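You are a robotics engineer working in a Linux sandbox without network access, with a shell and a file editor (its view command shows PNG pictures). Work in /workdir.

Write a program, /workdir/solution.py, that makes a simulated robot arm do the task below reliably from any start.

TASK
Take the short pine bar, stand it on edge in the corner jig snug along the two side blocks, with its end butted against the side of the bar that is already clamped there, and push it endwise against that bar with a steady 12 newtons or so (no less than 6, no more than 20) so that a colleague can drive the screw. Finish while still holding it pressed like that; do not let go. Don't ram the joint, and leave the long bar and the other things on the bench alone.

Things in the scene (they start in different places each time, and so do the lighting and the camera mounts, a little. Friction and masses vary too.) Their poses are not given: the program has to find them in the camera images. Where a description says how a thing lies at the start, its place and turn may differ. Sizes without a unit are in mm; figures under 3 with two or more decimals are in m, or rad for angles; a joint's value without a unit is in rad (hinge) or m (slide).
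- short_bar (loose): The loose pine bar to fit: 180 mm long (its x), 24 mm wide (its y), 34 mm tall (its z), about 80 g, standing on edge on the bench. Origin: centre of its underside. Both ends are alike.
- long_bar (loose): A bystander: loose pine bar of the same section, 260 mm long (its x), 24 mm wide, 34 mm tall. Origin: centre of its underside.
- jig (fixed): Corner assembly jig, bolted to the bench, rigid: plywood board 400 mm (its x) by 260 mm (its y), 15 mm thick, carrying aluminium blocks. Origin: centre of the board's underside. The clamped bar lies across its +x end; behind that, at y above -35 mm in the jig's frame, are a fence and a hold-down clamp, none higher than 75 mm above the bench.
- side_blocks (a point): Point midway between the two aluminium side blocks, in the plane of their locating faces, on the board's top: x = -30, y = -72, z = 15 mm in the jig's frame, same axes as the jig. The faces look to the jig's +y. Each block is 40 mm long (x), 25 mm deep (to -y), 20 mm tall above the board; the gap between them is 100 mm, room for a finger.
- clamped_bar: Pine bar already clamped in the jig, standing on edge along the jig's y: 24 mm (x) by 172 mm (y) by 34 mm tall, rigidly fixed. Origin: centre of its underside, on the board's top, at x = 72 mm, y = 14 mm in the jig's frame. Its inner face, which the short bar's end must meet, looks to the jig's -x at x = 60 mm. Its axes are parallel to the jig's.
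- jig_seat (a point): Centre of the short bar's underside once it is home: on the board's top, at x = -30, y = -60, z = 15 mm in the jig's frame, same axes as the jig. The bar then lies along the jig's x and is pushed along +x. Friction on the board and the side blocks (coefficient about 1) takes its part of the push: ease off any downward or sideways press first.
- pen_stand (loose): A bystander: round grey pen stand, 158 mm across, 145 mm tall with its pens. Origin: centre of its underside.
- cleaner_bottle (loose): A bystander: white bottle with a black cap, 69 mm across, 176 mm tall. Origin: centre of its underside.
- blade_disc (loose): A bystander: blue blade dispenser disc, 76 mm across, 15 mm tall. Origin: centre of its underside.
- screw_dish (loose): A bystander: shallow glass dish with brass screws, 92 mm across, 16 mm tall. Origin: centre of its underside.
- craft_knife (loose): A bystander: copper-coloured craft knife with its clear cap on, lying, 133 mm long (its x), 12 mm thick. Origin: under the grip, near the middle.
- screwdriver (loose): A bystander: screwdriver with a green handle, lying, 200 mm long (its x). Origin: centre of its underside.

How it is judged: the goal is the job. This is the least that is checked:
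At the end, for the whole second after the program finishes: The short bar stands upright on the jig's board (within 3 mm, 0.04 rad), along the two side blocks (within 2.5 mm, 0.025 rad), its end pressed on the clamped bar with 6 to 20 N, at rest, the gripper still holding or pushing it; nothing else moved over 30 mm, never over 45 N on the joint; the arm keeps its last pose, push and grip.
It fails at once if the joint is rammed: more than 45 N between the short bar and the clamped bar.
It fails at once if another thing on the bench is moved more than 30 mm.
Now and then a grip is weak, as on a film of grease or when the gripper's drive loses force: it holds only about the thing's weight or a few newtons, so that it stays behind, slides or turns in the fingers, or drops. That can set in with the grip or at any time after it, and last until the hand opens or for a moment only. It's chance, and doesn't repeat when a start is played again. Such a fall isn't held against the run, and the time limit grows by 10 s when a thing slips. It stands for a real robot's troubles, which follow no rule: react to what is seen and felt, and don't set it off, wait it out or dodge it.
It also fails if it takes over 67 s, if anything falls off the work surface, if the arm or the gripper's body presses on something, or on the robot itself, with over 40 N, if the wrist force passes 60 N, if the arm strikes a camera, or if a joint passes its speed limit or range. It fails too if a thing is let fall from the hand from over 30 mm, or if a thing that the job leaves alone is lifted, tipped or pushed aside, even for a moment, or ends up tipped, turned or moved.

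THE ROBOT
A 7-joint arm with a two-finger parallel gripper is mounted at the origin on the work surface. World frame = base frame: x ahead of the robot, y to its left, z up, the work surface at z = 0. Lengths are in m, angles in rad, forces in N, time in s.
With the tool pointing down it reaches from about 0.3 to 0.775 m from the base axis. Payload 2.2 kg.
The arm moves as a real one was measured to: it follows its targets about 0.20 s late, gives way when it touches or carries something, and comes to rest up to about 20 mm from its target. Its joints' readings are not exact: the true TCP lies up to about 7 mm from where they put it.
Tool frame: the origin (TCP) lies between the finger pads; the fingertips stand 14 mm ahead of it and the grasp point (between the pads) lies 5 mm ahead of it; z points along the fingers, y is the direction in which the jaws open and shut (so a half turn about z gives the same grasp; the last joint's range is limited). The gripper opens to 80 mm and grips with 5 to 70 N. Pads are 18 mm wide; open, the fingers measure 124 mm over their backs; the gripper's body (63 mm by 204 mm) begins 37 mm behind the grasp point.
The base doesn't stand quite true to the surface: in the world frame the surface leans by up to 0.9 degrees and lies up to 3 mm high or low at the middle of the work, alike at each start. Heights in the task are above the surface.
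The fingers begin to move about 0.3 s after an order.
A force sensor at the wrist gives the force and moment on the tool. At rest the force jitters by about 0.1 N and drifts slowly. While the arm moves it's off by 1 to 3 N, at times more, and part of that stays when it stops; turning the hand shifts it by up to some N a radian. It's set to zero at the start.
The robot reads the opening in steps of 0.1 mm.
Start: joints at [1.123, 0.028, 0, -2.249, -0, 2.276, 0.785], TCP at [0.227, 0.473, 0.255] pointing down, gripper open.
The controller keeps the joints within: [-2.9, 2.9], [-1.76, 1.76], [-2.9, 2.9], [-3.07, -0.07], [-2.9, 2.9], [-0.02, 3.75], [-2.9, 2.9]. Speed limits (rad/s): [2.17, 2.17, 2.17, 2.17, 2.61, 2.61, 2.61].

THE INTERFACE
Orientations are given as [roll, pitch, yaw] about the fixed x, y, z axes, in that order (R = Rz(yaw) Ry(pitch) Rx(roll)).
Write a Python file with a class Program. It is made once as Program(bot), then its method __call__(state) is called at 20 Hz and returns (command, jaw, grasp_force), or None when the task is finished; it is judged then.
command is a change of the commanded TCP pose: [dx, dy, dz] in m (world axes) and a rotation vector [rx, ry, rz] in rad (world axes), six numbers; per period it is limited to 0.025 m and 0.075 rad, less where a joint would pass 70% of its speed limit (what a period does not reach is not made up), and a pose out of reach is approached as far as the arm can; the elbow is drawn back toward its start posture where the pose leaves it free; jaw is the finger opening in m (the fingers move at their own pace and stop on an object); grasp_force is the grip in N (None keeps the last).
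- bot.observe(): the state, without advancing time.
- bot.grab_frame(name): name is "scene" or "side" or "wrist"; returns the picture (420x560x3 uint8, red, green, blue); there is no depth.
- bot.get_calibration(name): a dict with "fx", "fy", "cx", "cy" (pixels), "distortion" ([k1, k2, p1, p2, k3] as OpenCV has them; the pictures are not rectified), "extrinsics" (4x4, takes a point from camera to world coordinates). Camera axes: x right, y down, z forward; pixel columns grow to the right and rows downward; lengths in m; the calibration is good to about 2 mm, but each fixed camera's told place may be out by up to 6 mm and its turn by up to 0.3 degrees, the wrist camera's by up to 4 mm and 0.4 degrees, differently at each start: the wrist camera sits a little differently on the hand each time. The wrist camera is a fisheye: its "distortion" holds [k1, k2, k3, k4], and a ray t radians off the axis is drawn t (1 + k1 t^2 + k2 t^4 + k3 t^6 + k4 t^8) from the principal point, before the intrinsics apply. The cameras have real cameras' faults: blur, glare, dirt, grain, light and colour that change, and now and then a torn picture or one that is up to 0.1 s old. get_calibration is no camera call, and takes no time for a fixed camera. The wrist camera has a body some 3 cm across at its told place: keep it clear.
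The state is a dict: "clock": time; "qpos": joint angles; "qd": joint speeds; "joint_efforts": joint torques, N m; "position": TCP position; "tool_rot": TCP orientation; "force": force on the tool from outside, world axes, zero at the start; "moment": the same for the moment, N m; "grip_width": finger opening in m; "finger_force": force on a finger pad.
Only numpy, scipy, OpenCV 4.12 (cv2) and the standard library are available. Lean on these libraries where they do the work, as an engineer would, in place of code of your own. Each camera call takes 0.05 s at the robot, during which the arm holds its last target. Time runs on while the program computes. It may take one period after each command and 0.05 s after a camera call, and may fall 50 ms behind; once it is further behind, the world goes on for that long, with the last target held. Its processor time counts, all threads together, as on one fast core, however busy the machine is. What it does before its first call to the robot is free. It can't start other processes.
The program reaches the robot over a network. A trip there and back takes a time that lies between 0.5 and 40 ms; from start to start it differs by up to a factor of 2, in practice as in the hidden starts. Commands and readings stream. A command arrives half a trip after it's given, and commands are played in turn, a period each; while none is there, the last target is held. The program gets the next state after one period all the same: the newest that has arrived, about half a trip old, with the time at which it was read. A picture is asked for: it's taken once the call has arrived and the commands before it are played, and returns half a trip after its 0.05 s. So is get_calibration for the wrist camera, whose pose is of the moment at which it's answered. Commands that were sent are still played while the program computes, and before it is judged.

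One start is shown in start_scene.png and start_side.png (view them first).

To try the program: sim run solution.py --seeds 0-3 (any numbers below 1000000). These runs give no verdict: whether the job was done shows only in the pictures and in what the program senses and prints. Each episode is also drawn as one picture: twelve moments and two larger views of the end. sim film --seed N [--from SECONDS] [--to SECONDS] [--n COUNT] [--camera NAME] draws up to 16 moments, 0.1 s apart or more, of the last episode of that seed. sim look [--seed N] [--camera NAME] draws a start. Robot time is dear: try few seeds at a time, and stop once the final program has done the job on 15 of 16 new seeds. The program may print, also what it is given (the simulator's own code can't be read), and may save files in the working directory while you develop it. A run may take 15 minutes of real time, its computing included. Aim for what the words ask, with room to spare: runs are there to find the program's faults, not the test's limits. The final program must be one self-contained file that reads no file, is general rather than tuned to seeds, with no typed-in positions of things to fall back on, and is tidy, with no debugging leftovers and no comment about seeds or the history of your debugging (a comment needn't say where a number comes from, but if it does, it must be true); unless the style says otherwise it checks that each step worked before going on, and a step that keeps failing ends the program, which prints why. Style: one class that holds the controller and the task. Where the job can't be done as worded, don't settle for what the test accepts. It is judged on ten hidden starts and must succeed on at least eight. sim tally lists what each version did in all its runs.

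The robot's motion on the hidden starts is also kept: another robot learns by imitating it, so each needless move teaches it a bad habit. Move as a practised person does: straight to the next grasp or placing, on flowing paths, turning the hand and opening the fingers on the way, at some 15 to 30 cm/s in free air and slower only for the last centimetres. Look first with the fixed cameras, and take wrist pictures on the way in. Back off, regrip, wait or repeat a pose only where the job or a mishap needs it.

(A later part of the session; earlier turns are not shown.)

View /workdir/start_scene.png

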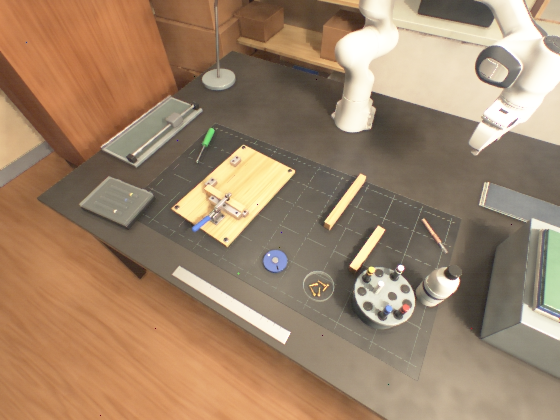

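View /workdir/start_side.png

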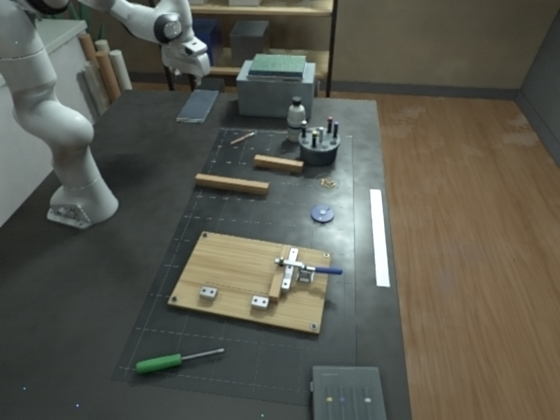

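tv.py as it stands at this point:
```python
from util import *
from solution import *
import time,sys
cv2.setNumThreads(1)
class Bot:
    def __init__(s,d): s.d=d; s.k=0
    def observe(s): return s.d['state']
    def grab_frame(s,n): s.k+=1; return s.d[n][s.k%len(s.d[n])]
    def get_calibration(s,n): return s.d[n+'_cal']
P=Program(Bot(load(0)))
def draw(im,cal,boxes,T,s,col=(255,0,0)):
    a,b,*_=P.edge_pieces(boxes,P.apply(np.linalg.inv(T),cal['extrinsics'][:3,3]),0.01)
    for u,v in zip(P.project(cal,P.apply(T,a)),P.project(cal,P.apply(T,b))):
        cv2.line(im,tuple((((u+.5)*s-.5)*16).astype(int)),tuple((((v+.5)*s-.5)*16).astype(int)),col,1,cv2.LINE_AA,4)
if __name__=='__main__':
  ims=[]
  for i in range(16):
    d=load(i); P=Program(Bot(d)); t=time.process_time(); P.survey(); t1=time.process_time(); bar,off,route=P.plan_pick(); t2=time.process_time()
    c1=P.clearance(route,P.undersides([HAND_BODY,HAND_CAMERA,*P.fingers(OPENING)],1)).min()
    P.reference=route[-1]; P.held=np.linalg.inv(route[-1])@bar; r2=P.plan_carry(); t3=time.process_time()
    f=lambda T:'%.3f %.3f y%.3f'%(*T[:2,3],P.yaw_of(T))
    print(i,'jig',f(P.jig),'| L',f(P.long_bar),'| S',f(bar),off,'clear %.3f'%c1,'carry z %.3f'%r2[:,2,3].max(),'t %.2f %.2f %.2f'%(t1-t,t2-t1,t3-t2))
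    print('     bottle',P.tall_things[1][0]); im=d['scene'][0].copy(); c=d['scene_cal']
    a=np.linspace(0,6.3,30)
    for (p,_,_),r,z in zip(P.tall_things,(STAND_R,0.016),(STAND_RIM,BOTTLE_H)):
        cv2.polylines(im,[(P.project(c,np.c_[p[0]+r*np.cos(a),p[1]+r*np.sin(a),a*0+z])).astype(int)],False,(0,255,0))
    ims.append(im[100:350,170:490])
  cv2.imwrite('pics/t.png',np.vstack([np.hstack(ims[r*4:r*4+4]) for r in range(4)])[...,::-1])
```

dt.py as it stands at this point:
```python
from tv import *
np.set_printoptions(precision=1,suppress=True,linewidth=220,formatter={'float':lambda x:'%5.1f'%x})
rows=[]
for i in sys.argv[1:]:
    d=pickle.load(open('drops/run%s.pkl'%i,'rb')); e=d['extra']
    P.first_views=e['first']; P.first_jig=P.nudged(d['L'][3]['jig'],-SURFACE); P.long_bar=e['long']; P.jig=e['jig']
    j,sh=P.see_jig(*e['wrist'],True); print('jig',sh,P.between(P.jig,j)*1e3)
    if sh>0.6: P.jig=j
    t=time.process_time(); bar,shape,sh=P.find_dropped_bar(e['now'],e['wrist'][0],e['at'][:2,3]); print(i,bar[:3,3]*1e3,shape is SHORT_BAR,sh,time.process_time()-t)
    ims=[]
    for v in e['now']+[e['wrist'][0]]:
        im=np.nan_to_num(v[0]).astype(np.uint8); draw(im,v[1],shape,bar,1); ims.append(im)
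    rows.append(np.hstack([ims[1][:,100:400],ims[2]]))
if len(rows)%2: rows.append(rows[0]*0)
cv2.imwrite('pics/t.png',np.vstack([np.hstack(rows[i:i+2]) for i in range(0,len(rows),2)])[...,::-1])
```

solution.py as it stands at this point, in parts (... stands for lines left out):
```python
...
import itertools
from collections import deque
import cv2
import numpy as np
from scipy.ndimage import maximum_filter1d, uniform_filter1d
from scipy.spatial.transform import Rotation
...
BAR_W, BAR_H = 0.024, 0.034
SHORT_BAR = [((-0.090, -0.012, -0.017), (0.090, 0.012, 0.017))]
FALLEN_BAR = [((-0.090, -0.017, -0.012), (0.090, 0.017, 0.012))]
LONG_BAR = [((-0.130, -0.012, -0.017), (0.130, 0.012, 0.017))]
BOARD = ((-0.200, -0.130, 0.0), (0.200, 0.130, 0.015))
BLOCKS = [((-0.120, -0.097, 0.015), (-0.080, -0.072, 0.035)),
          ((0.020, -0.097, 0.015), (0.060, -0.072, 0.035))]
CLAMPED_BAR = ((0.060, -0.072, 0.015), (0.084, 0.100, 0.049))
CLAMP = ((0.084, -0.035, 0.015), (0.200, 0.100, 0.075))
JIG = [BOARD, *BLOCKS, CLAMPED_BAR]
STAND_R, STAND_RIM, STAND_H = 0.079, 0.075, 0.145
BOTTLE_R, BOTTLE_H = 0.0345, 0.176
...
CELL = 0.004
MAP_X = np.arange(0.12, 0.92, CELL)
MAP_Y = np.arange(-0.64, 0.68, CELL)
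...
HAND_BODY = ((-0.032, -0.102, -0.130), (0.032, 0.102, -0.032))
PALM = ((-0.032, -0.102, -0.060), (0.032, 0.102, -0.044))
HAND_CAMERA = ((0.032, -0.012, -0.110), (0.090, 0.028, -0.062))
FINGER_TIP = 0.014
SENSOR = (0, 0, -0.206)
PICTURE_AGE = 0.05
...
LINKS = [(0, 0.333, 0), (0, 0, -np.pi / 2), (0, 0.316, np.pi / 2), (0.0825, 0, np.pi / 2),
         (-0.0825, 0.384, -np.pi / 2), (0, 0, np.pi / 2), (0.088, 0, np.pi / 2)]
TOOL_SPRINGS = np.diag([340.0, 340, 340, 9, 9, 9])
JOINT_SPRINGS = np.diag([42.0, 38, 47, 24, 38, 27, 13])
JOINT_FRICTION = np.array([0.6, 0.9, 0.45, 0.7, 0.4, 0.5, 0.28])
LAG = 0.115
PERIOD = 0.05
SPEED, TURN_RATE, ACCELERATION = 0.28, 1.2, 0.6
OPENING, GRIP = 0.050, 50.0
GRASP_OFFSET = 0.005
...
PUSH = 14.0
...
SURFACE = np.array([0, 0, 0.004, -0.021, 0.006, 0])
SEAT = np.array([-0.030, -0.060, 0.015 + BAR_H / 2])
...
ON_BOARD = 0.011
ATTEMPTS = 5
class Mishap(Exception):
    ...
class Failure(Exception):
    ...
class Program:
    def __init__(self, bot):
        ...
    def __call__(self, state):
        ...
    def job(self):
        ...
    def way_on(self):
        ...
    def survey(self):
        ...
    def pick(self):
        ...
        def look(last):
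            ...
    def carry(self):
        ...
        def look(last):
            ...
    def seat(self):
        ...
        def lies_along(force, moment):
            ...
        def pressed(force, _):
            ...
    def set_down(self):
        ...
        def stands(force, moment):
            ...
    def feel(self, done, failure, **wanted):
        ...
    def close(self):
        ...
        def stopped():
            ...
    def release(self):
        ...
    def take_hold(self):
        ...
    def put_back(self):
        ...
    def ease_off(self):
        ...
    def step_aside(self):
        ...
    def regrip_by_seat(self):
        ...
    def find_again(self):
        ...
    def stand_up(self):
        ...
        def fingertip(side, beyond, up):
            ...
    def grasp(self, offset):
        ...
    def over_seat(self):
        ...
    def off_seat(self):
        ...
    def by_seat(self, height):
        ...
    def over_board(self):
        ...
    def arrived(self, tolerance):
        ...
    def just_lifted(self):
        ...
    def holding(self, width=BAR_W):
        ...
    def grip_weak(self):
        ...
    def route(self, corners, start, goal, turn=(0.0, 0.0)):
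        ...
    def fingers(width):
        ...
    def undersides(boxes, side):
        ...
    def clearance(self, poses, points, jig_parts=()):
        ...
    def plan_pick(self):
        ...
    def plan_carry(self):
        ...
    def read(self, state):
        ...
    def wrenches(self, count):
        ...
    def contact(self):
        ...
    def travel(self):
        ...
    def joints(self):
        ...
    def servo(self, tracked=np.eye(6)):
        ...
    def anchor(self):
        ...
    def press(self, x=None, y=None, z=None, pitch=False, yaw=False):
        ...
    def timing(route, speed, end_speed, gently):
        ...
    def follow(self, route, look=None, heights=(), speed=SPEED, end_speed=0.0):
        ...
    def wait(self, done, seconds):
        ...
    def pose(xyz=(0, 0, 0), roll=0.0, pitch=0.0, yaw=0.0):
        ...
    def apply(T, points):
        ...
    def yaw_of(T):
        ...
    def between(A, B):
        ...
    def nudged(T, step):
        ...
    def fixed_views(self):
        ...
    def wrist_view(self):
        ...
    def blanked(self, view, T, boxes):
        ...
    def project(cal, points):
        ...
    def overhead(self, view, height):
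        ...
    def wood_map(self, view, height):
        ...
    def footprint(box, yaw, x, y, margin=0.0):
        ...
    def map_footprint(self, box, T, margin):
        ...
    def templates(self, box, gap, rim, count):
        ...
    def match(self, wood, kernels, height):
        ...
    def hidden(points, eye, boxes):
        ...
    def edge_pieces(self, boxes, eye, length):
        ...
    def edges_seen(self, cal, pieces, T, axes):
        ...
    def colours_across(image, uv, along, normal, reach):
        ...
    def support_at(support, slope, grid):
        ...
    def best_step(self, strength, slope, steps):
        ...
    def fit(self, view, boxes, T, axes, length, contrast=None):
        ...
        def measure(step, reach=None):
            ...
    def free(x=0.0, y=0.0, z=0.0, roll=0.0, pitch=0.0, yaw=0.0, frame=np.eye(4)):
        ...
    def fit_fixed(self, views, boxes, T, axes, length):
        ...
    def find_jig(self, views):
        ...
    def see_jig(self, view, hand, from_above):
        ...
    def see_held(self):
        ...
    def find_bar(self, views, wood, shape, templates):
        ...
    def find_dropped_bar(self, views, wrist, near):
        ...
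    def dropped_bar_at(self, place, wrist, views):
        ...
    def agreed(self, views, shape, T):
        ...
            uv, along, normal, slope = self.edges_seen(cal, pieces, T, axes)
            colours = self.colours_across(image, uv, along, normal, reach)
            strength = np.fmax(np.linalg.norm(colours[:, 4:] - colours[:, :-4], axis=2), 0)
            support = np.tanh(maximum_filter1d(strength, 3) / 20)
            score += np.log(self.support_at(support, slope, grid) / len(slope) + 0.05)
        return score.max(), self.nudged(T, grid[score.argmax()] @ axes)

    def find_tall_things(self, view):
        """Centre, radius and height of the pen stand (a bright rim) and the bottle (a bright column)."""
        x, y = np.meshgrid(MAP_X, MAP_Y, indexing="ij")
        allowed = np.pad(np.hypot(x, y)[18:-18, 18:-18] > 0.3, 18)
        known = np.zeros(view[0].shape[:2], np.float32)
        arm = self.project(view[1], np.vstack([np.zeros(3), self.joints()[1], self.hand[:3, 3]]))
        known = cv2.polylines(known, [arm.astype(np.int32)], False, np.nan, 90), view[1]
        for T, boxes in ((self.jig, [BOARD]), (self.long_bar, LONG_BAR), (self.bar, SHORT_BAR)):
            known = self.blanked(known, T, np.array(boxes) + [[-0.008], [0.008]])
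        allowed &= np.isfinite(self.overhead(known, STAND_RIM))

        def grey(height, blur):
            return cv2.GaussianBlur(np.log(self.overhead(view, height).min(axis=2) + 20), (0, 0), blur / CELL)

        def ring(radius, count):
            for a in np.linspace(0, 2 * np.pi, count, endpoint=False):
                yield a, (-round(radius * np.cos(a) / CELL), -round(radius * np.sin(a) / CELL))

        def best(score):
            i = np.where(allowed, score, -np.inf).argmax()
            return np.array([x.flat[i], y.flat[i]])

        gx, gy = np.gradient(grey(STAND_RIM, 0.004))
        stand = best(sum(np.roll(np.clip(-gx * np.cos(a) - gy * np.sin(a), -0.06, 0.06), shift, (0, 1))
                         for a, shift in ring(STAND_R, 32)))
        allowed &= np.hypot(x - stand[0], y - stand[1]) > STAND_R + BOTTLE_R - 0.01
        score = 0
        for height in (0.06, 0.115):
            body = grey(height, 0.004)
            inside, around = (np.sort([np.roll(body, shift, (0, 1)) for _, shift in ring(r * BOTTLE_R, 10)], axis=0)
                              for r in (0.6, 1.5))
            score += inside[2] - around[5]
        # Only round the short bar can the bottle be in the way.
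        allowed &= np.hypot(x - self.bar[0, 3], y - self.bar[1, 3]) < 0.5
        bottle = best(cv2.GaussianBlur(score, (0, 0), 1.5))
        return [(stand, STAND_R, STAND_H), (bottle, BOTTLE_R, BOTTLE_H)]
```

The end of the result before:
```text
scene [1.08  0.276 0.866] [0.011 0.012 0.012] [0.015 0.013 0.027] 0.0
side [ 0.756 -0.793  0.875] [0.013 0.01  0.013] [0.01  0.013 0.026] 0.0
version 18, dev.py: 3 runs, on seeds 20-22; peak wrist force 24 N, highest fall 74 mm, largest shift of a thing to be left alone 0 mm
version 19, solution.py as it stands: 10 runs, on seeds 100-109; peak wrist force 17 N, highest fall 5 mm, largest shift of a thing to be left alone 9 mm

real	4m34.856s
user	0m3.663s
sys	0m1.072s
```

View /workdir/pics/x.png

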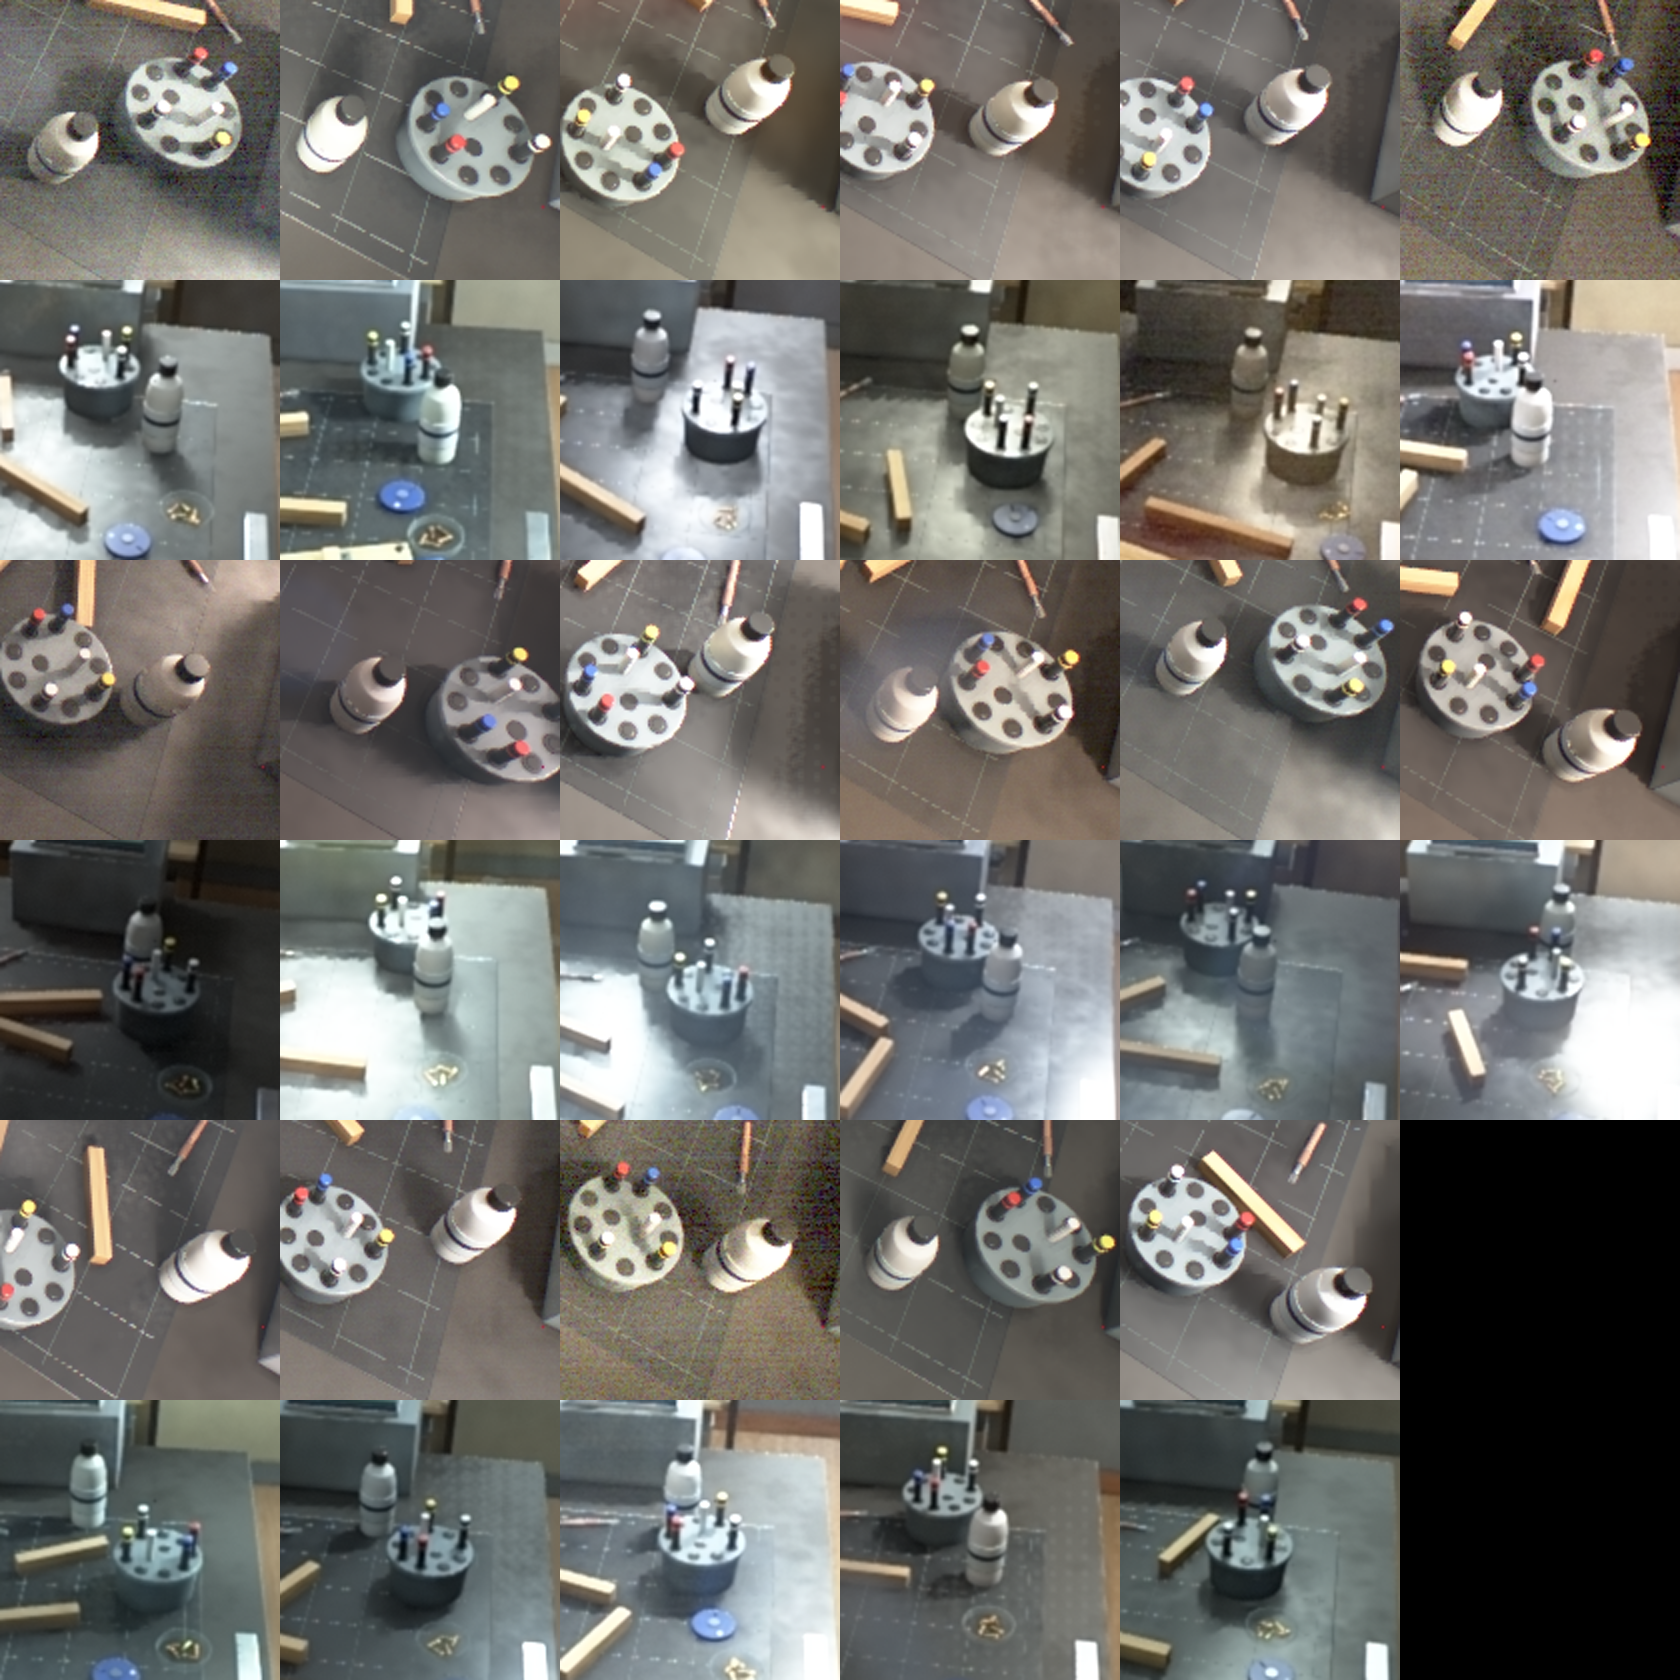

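```bash
cd /workdir && cp solution.py sol_v19.py && python3 - <<'P'
s=open('solution.py').read()
i=s.index('    def find_tall_things')
s=s[:i]+'''    def find_tall_things(self, view):
        """Centre, radius and height of the pen stand and the bottle, each known by where it is bright and dark."""
        known = np.zeros(view[0].shape[:2], np.float32)
        arm = self.project(view[1], np.vstack([np.zeros(3), self.joints()[1], self.hand[:3, 3]]))
        known = cv2.polylines(known, [arm.astype(np.int32)], False, np.nan, 90), view[1]
        for T, boxes in ((self.jig, [BOARD]), (self.long_bar, LONG_BAR), (self.bar, SHORT_BAR)):
            known = self.blanked(known, T, boxes)
        places = np.dstack(np.meshgrid(MAP_X, MAP_Y, indexing="ij"))[np.isfinite(self.overhead(known, STAND_RIM))]

        rim = [((STAND_R - 0.006, a, STAND_RIM), (STAND_R + 0.006, a, STAND_RIM)) for a in np.arange(24) * np.pi / 12]
        stand = self.round_thing(view, places, rim)
        places = places[np.linalg.norm(places - stand, axis=1) > STAND_R + BOTTLE_R - 0.01]
        sides = [((BOTTLE_R - 0.007, a, z), (BOTTLE_R + 0.007, a, z))
                 for a in (-np.pi / 2, np.pi / 2) for z in (0.02, 0.045, 0.085, 0.11)]
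        band = [((BOTTLE_R, a, z), (BOTTLE_R, a, 0.064)) for a in (-0.7, 0, 0.7) for z in (0.040, 0.088)]
        cap = [((0.028, a, 0.130), (0.008, a, 0.170)) for a in (-1.2, -0.4, 0.4, 1.2)]
        bottle = self.round_thing(view, places, sides + band + cap)
        return [(stand, STAND_R, STAND_H), (bottle, BOTTLE_R, BOTTLE_H)]

    def round_thing(self, view, places, pairs):
        """The place where the first point of most pairs is brighter than the second.

        A point is a radius, an angle from the side that faces the camera, and a height.
        """
        image, cal = view
        radius, angle, height = np.array(pairs).T[..., None]
        grey = np.log(image.min(axis=2) + 20)

        def scores(places, blur):
            towards = np.arctan2(*(cal["extrinsics"][:2, 3] - places).T[::-1]) + angle
            x, y = places[:, 0] + radius * np.cos(towards), places[:, 1] + radius * np.sin(towards)
            uv = self.project(cal, np.stack(np.broadcast_arrays(x, y, height), axis=-1)).astype(np.float32)
            blurred = cv2.GaussianBlur(grey, (0, 0), blur)
            bright, dark = (cv2.remap(blurred, points, None, cv2.INTER_LINEAR, borderMode=cv2.BORDER_REPLICATE)
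                            for points in uv)
            return np.tanh((bright - dark) / 0.2).sum(axis=0)

        coarse = places[(np.round(places / CELL) % 2 == 0).all(axis=1)]
        likely = coarse[np.argsort(scores(coarse, 1.5))[-20:]]
        fine = (likely[:, None] + np.mgrid[-3:4, -3:4].reshape(2, -1).T * 0.002).reshape(-1, 2)
        return fine[scores(fine, 0.8).argmax()]
'''
open('solution.py','w').write(s)
P
cat > lv.py <<'P'
from tv import *
from scipy.spatial.transform import Rotation as R
E=np.array([load(i)['scene_cal']['extrinsics'] for i in range(16)]); M=np.eye(4); M[:3,3]=E[:,:3,3].mean(0); M[:3,:3]=R.from_matrix(E[:,:3,:3]).mean().as_matrix()
def start(i):
    if not 200<=i<300: return load(i)
    d=load(0); im=cv2.imread('looks/scene_%d.png'%i)[...,::-1].copy(); c={**d['scene_cal'],'extrinsics':M}
    d.update(scene=[im],side=[im],scene_cal=c,side_cal=c); return d
SEEDS=list(range(16))+[108]+list(range(200,280))
if __name__=='__main__':
  ims=[];out={}
  for i in SEEDS:
    d=start(i); P=Program(Bot(d))
    try: P.survey()
    except Failure as e: print(i,e); continue
    t=time.process_time(); P.find_tall_things(P.first_views[0]); t=time.process_time()-t
    out[i]=dict(jig=P.jig,bar=P.bar,long_bar=P.long_bar,tall_things=P.tall_things)
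    bar,off,route=P.plan_pick()[:3]
    c1=P.clearance(route,P.undersides([HAND_BODY,HAND_CAMERA,*P.fingers(OPENING)],1)).min()
    if c1<0.02: print(i,'clear %.3f'%c1,off,[P.apply(np.linalg.inv(P.bar),[*t[0],0])[:2].round(3) for t in P.tall_things],'%.2f'%t)
    im=d['scene'][0].copy(); c=d['scene_cal']; a=np.linspace(0,6.3,30)
    for (p,_,_),r,z in zip(P.tall_things,(STAND_R,0.016),(STAND_RIM,BOTTLE_H)):
        cv2.polylines(im,[(P.project(c,np.c_[p[0]+r*np.cos(a),p[1]+r*np.sin(a),a*0+z])).round().astype(int)],False,(0,255,0))
    im=im[200:370,300:490].copy(); cv2.putText(im,str(i),(2,165),0,.5,(255,255,0)); ims.append(im)
  while len(ims)%10: ims.append(ims[0]*0)
  cv2.imwrite('pics/t.png',np.vstack([np.hstack(ims[r:r+10]) for r in range(0,len(ims),10)])[...,::-1])
  pickle.dump(out,open('data/layouts.pkl','wb'))
P
python3 lv.py
```

View /workdir/pics/t.png

```text
0 clear 0.004 0.005 [array([-0.041,  0.186]), array([0.112, 0.285])] 0.28
11 clear 0.018 0.005 [array([-0.104,  0.164]), array([-0.243,  0.241])] 0.26
108 clear 0.000 0.005 [array([-0.017, -0.133]), array([ 0.152, -0.065])] 0.19
203 the fixed cameras do not show the jig and both bars
211 clear 0.008 0.005 [array([0.265, 0.094]), array([0.135, 0.265])] 0.24
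212 clear 0.009 0.005 [array([0.241, 0.12 ]), array([ 0.235, -0.047])] 0.25
214 clear 0.000 0.005 [array([-0.044,  0.155]), array([0.157, 0.126])] 0.27
223 clear 0.000 0.005 [array([0.061, 0.124]), array([-0.093,  0.211])] 0.30
230 clear 0.003 0.005 [array([0.017, 0.185]), array([0.142, 0.105])] 0.29
234 clear 0.011 -0.007 [array([ 0.189, -0.071]), array([ 0.056, -0.136])] 0.26
237 clear 0.007 0.005 [array([0.189, 0.19 ]), array([0.259, 0.02 ])] 0.28
239 clear 0.017 0.005 [array([-0.227,  0.062]), array([-0.092,  0.134])] 0.25
248 clear 0.006 0.005 [array([-0.115,  0.268]), array([-0.004,  0.144])] 0.27
249 clear 0.016 0.005 [array([0.122, 0.148]), array([0.209, 0.337])] 0.26
257 clear 0.017 -0.007 [array([-0.385, -0.729]), array([0.097, 0.251])] 0.27
263 clear 0.005 0.005 [array([-0.111,  0.271]), array([0.074, 0.228])] 0.20
264 clear 0.000 0.005 [array([ 0.226, -0.031]), array([ 0.052, -0.087])] 0.21
275 clear 0.020 0.005 [array([0.144, 0.168]), array([ 0.256, -0.042])] 0.23
```

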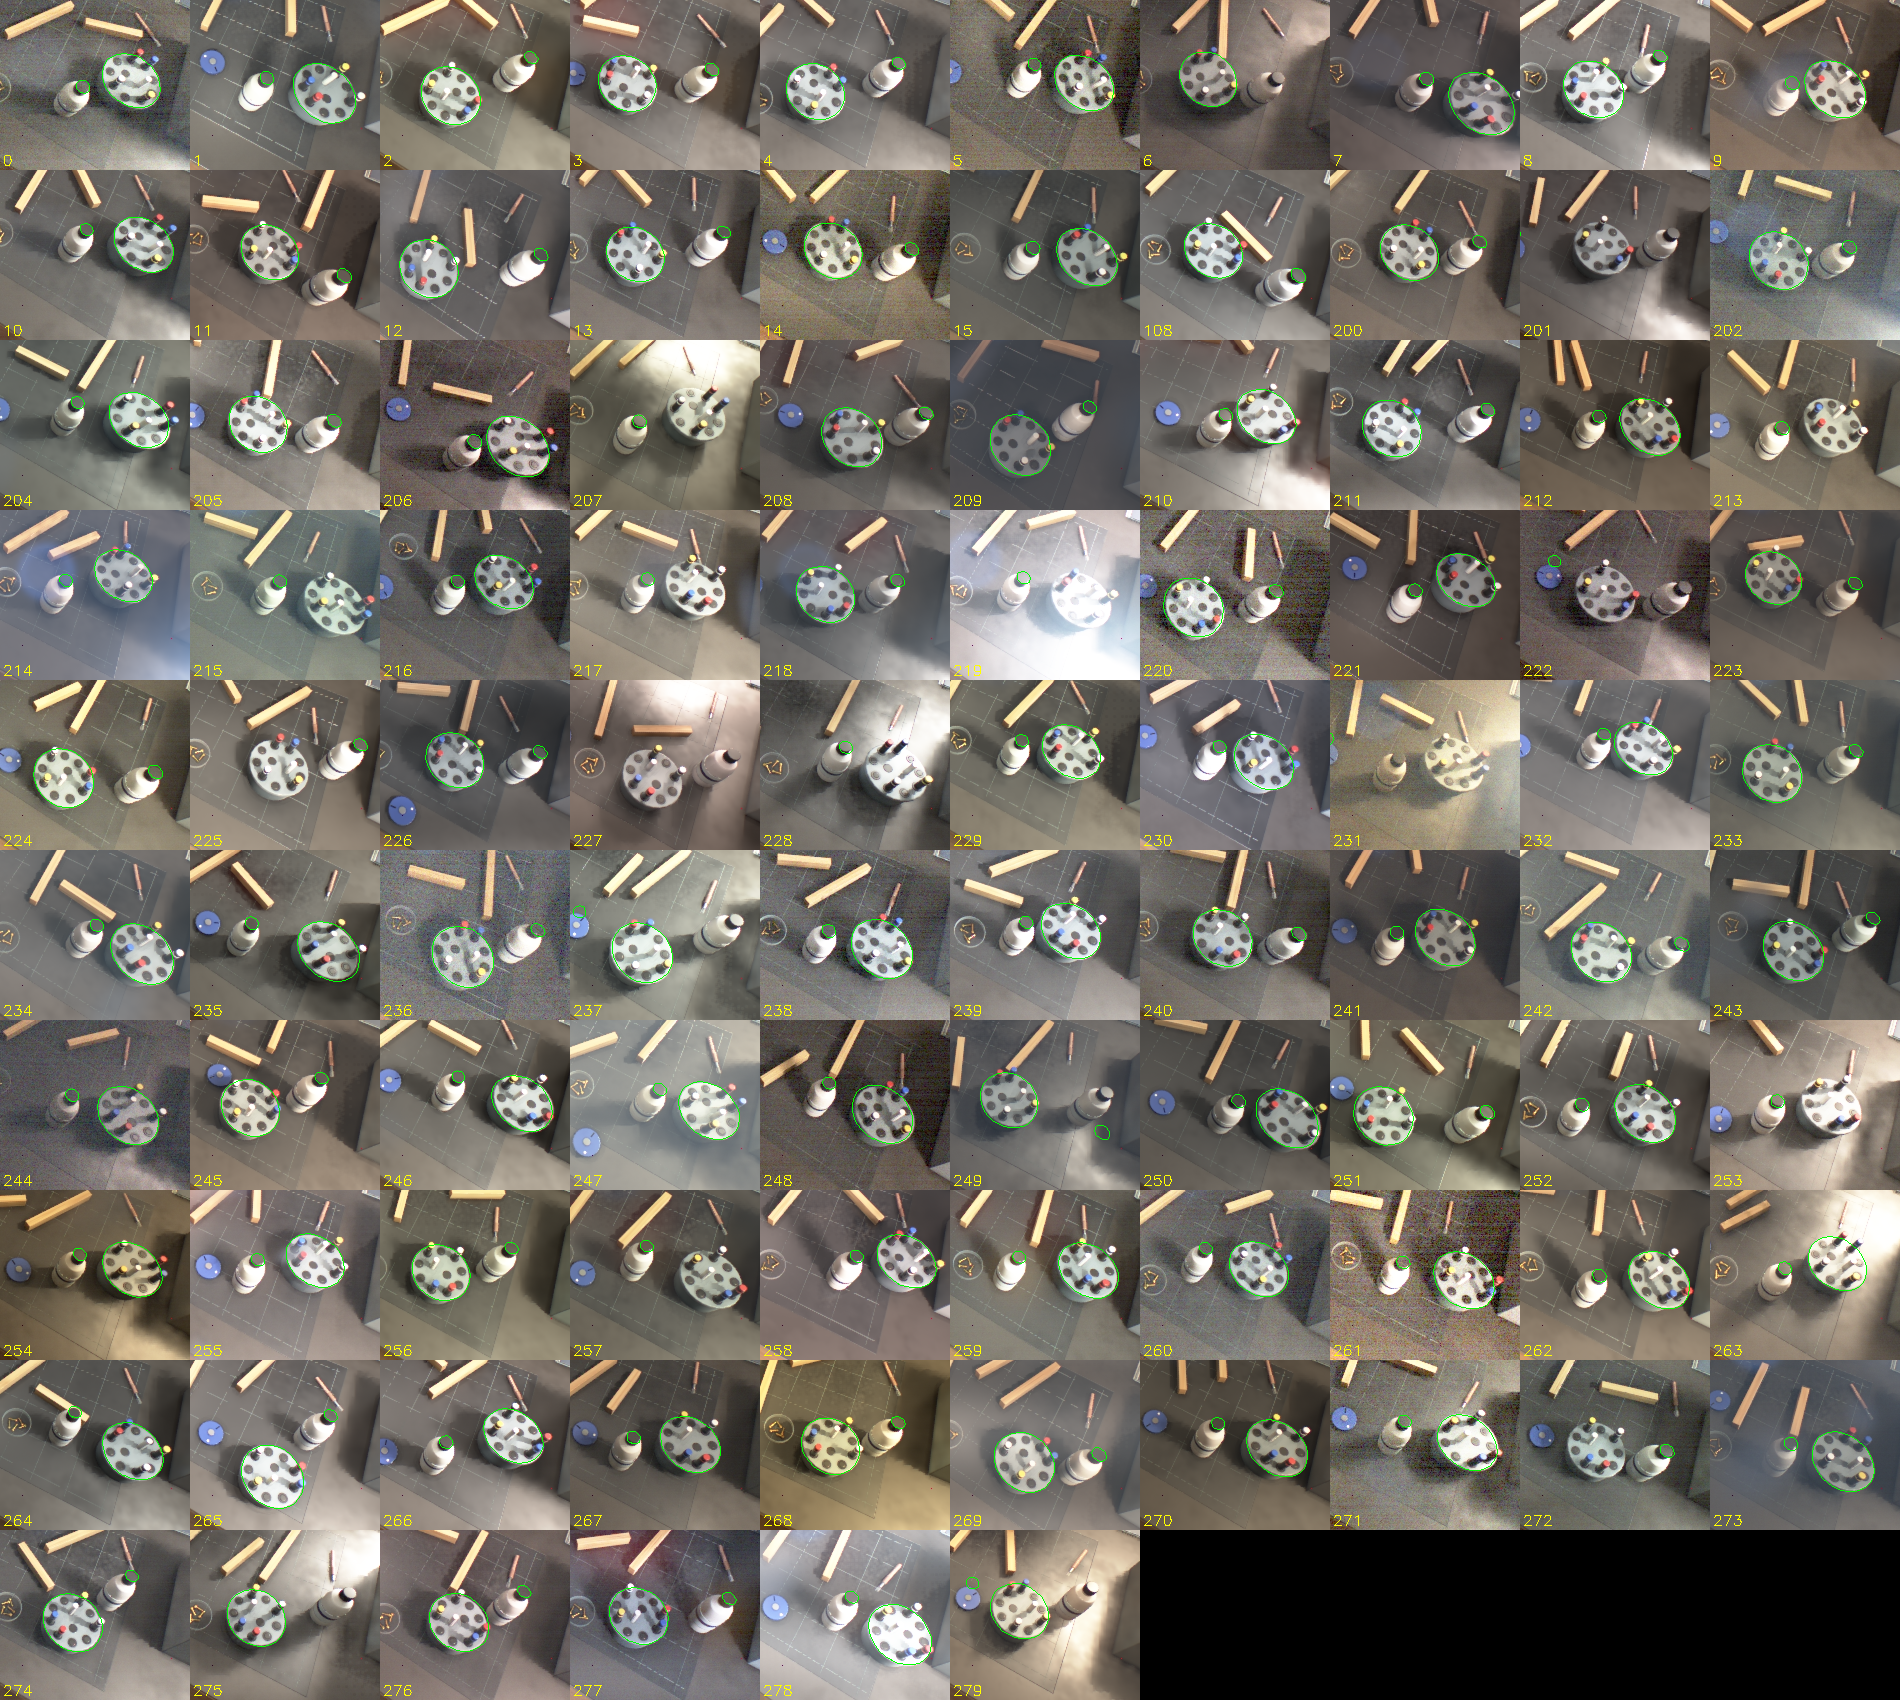

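```bash
cd /workdir && cat > tt.py <<'P'
from lv import *
import sol_v19
L=pickle.load(open('data/layouts.pkl','rb'))
for i in L:
    s,b=L[i]['tall_things'][0][0],L[i]['tall_things'][1][0]
    if not(.55<s[0]<.9 and .2<s[1]<.65) or not(.55<b[0]<.9 and .25<b[1]<.65): print(i,s.round(2),b.round(2))
# unwrap bottle and stand
acc=[];acs=[]
for i in (1,2,3,4,8,10,13,15,108):
    d=load(i); c=d['scene_cal']; im=d['scene'][0].astype(np.float32)
    for k,out in ((1,acc),(0,acs)):
        p=L[i]['tall_things'][k][0]; t=np.arctan2(*(c['extrinsics'][:2,3]-p)[::-1])
        if k: a,z=np.meshgrid(np.linspace(-1.6,1.6,100)+t,np.arange(0.25,-0.01,-0.001)); r=BOTTLE_R
        else: a,r=np.meshgrid(np.linspace(-3.14,3.14,100)+t,np.arange(0.13,0.0,-0.0005)); z=a*0+STAND_RIM
        out.append(cv2.remap(im,P.project(c,np.stack([p[0]+r*np.cos(a),p[1]+r*np.sin(a),z],-1)).astype(np.float32),None,cv2.INTER_LINEAR))
print([250-np.argmin(x[150:230,35:65,0].mean(1))-150 for x in acc])
cv2.imwrite('pics/x.png',cv2.resize(np.vstack([np.hstack(acc),np.hstack(acs)]),None,fx=2,fy=2)[...,::-1])
P
python3 tt.py
```

View /workdir/pics/x.png

```text
6 [0.71 0.35] [0.8  0.07]
201 [ 0.19 -0.6 ] [0.82 0.16]
207 [ 0.16 -0.65] [0.76 0.34]
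213 [ 0.18 -0.61] [0.78 0.35]
215 [ 0.12 -0.64] [0.71 0.37]
217 [ 0.19 -0.62] [0.72 0.34]
219 [ 0.12 -0.59] [0.73 0.33]
222 [ 0.11 -0.64] [0.73 0.23]
225 [ 0.17 -0.6 ] [0.6  0.54]
227 [ 0.13 -0.64] [0.76 0.12]
228 [ 0.15 -0.59] [0.71 0.36]
231 [ 0.14 -0.57] [0.8  0.16]
237 [0.77 0.37] [0.79 0.19]
253 [ 0.14 -0.59] [0.77 0.33]
257 [ 0.14 -0.61] [0.69 0.33]
272 [ 0.13 -0.62] [0.69 0.5 ]
275 [0.74 0.34] [0.77 0.11]
279 [0.71 0.34] [0.75 0.21]
[np.int64(64), np.int64(65), np.int64(66), np.int64(67), np.int64(66), np.int64(66), np.int64(66), np.int64(63), np.int64(69)]
[ WARN:0@0.836] global loadsave.cpp:1063 imwrite_ Unsupported depth image for selected encoder is fallbacked to CV_8U.
```

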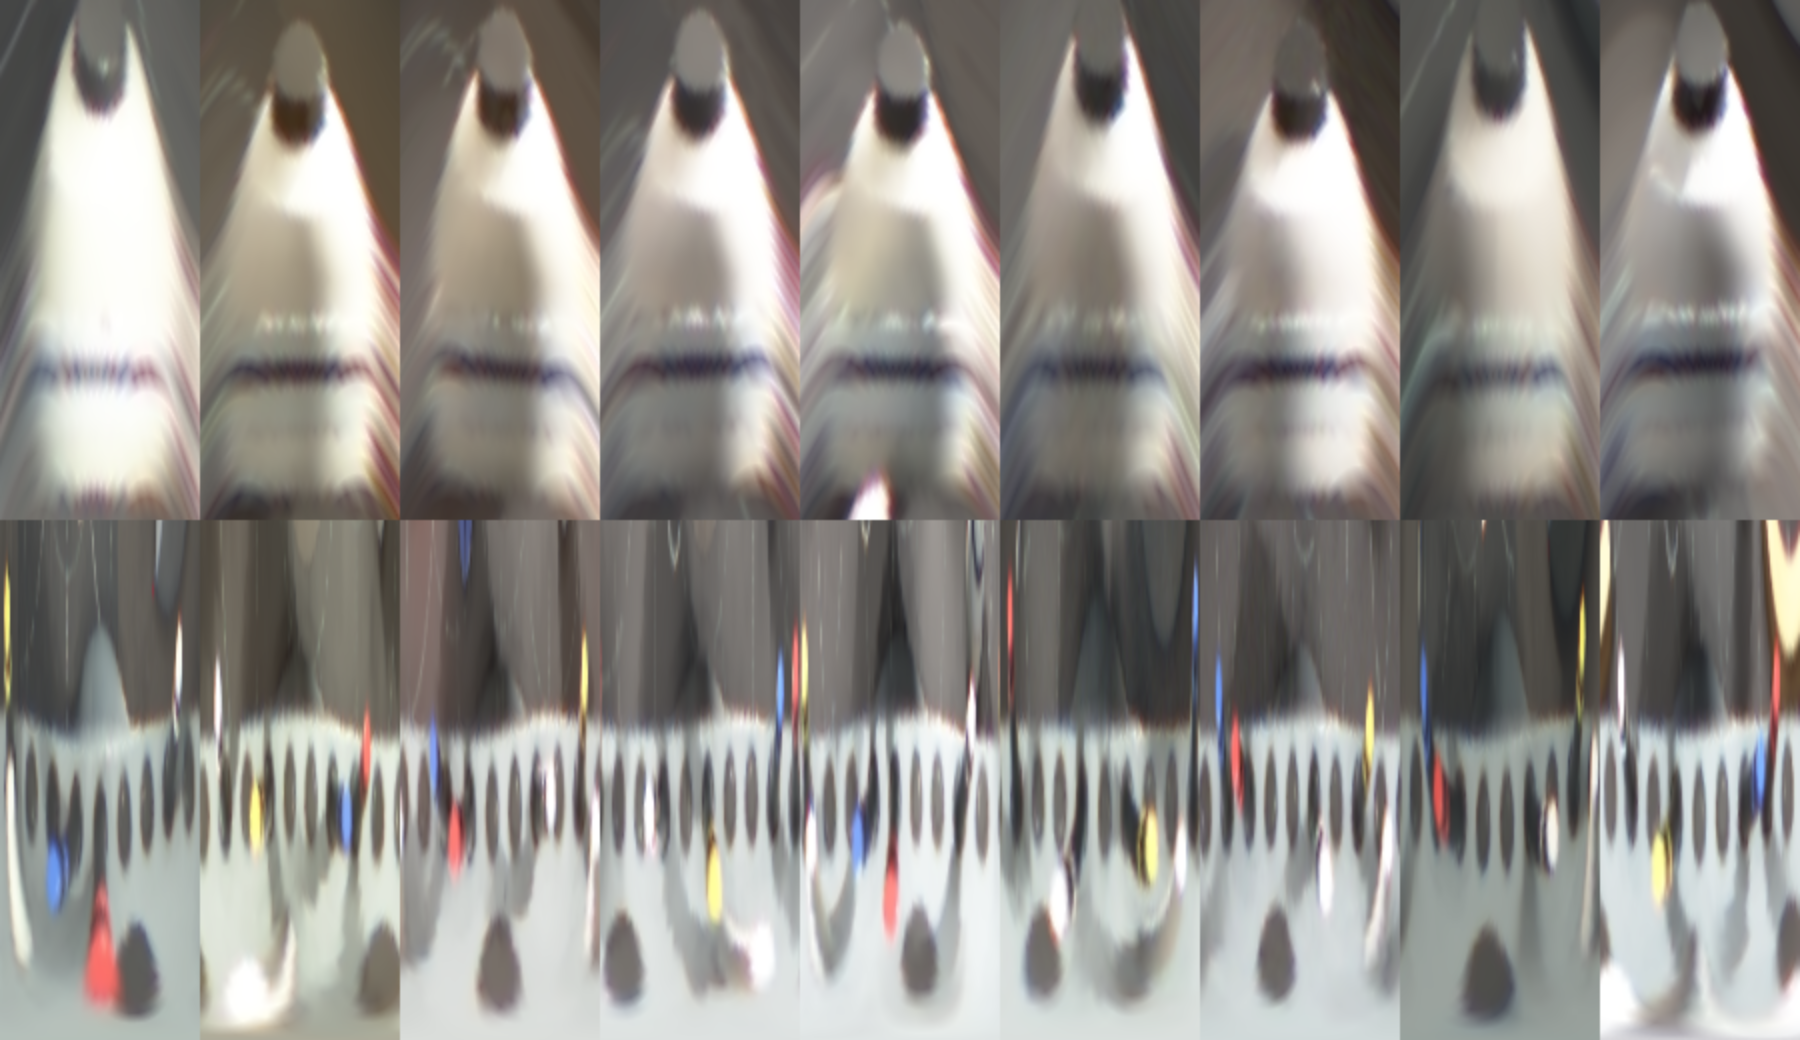

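```bash
cd /workdir && python3 - <<'P'
s=open('solution.py').read()
i=s.index('        rim = [((STAND_R'); j=s.index('        return [(stand, STAND_R')
s=s[:i]+'''        # The stand's top has a bright rim between the bench and a ring of holes.
        stand = self.round_thing(view, places, [((0.075, a, STAND_RIM), (radius, a, STAND_RIM))
                                                for radius in (0.085, 0.059) for a in np.arange(20) * np.pi / 10])
        places = places[np.linalg.norm(places - stand, axis=1) > STAND_R + BOTTLE_R - 0.01]
        sides = [((BOTTLE_R - 0.007, a, z), (BOTTLE_R + 0.007, a, z))
                 for a in (-np.pi / 2, np.pi / 2) for z in (0.03, 0.085, 0.11)]
        band = [((BOTTLE_R, a, z), (BOTTLE_R, a, 0.066)) for a in (-0.9, -0.3, 0.3, 0.9) for z in (0.045, 0.087)]
        cap = [((0.026, a, 0.138), (0.014, a, 0.162)) for a in np.linspace(-1.2, 1.2, 6)]
        bottle = self.round_thing(view, places, sides + band + cap)
'''+s[j:]
s=s.replace("np.argsort(scores(coarse, 1.5))[-20:]","np.argsort(scores(coarse, 1.2))[-60:]")
open('solution.py','w').write(s)
P
python3 lv.py; python3 tt.py 2>/dev/null
```

View /workdir/pics/t.png

```text
0 clear 0.007 0.005 [array([-0.044,  0.189]), array([0.115, 0.287])] 0.34
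11 clear 0.016 0.005 [array([-0.102,  0.163]), array([-0.242,  0.243])] 0.24
108 clear 0.000 0.005 [array([-0.017, -0.129]), array([ 0.152, -0.061])] 0.40
203 the fixed cameras do not show the jig and both bars
211 clear 0.008 0.005 [array([0.265, 0.098]), array([0.135, 0.265])] 0.41
212 clear 0.009 0.005 [array([0.238, 0.122]), array([ 0.234, -0.049])] 0.31
214 clear 0.000 0.005 [array([-0.043,  0.156]), array([0.158, 0.125])] 0.37
223 clear 0.000 0.005 [array([0.06 , 0.122]), array([-0.091,  0.211])] 0.37
227 clear 0.015 0.02 [array([0.085, 0.161]), array([ 0.629, -0.869])] 0.36
230 clear 0.000 0.005 [array([0.019, 0.181]), array([0.143, 0.103])] 0.46
234 clear 0.011 -0.007 [array([ 0.191, -0.071]), array([ 0.054, -0.138])] 0.41
237 clear 0.007 0.005 [array([0.191, 0.191]), array([0.009, 0.309])] 0.35
239 clear 0.017 0.005 [array([-0.225,  0.062]), array([-0.092,  0.136])] 0.38
245 clear 0.020 0.005 [array([-0.11,  0.17]), array([-0.235,  0.052])] 0.37
248 clear 0.005 0.005 [array([-0.117,  0.271]), array([-0.003,  0.142])] 0.43
257 clear 0.017 -0.007 [array([0.028, 0.436]), array([0.1  , 0.249])] 0.39
263 clear 0.005 0.005 [array([-0.112,  0.268]), array([0.075, 0.229])] 0.38
264 clear 0.000 0.005 [array([ 0.224, -0.033]), array([ 0.051, -0.089])] 0.37
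275 clear 0.020 0.005 [array([0.146, 0.164]), array([ 0.258, -0.042])] 0.41
6 [0.71 0.35] [0.8  0.07]
227 [0.74 0.39] [ 0.19 -0.63]
228 [0.71 0.45] [ 0.17 -0.53]
275 [0.74 0.34] [0.77 0.11]
279 [0.71 0.35] [0.76 0.21]
[np.int64(64), np.int64(65), np.int64(64), np.int64(69), np.int64(66), np.int64(66), np.int64(67), np.int64(69), np.int64(60)]
```

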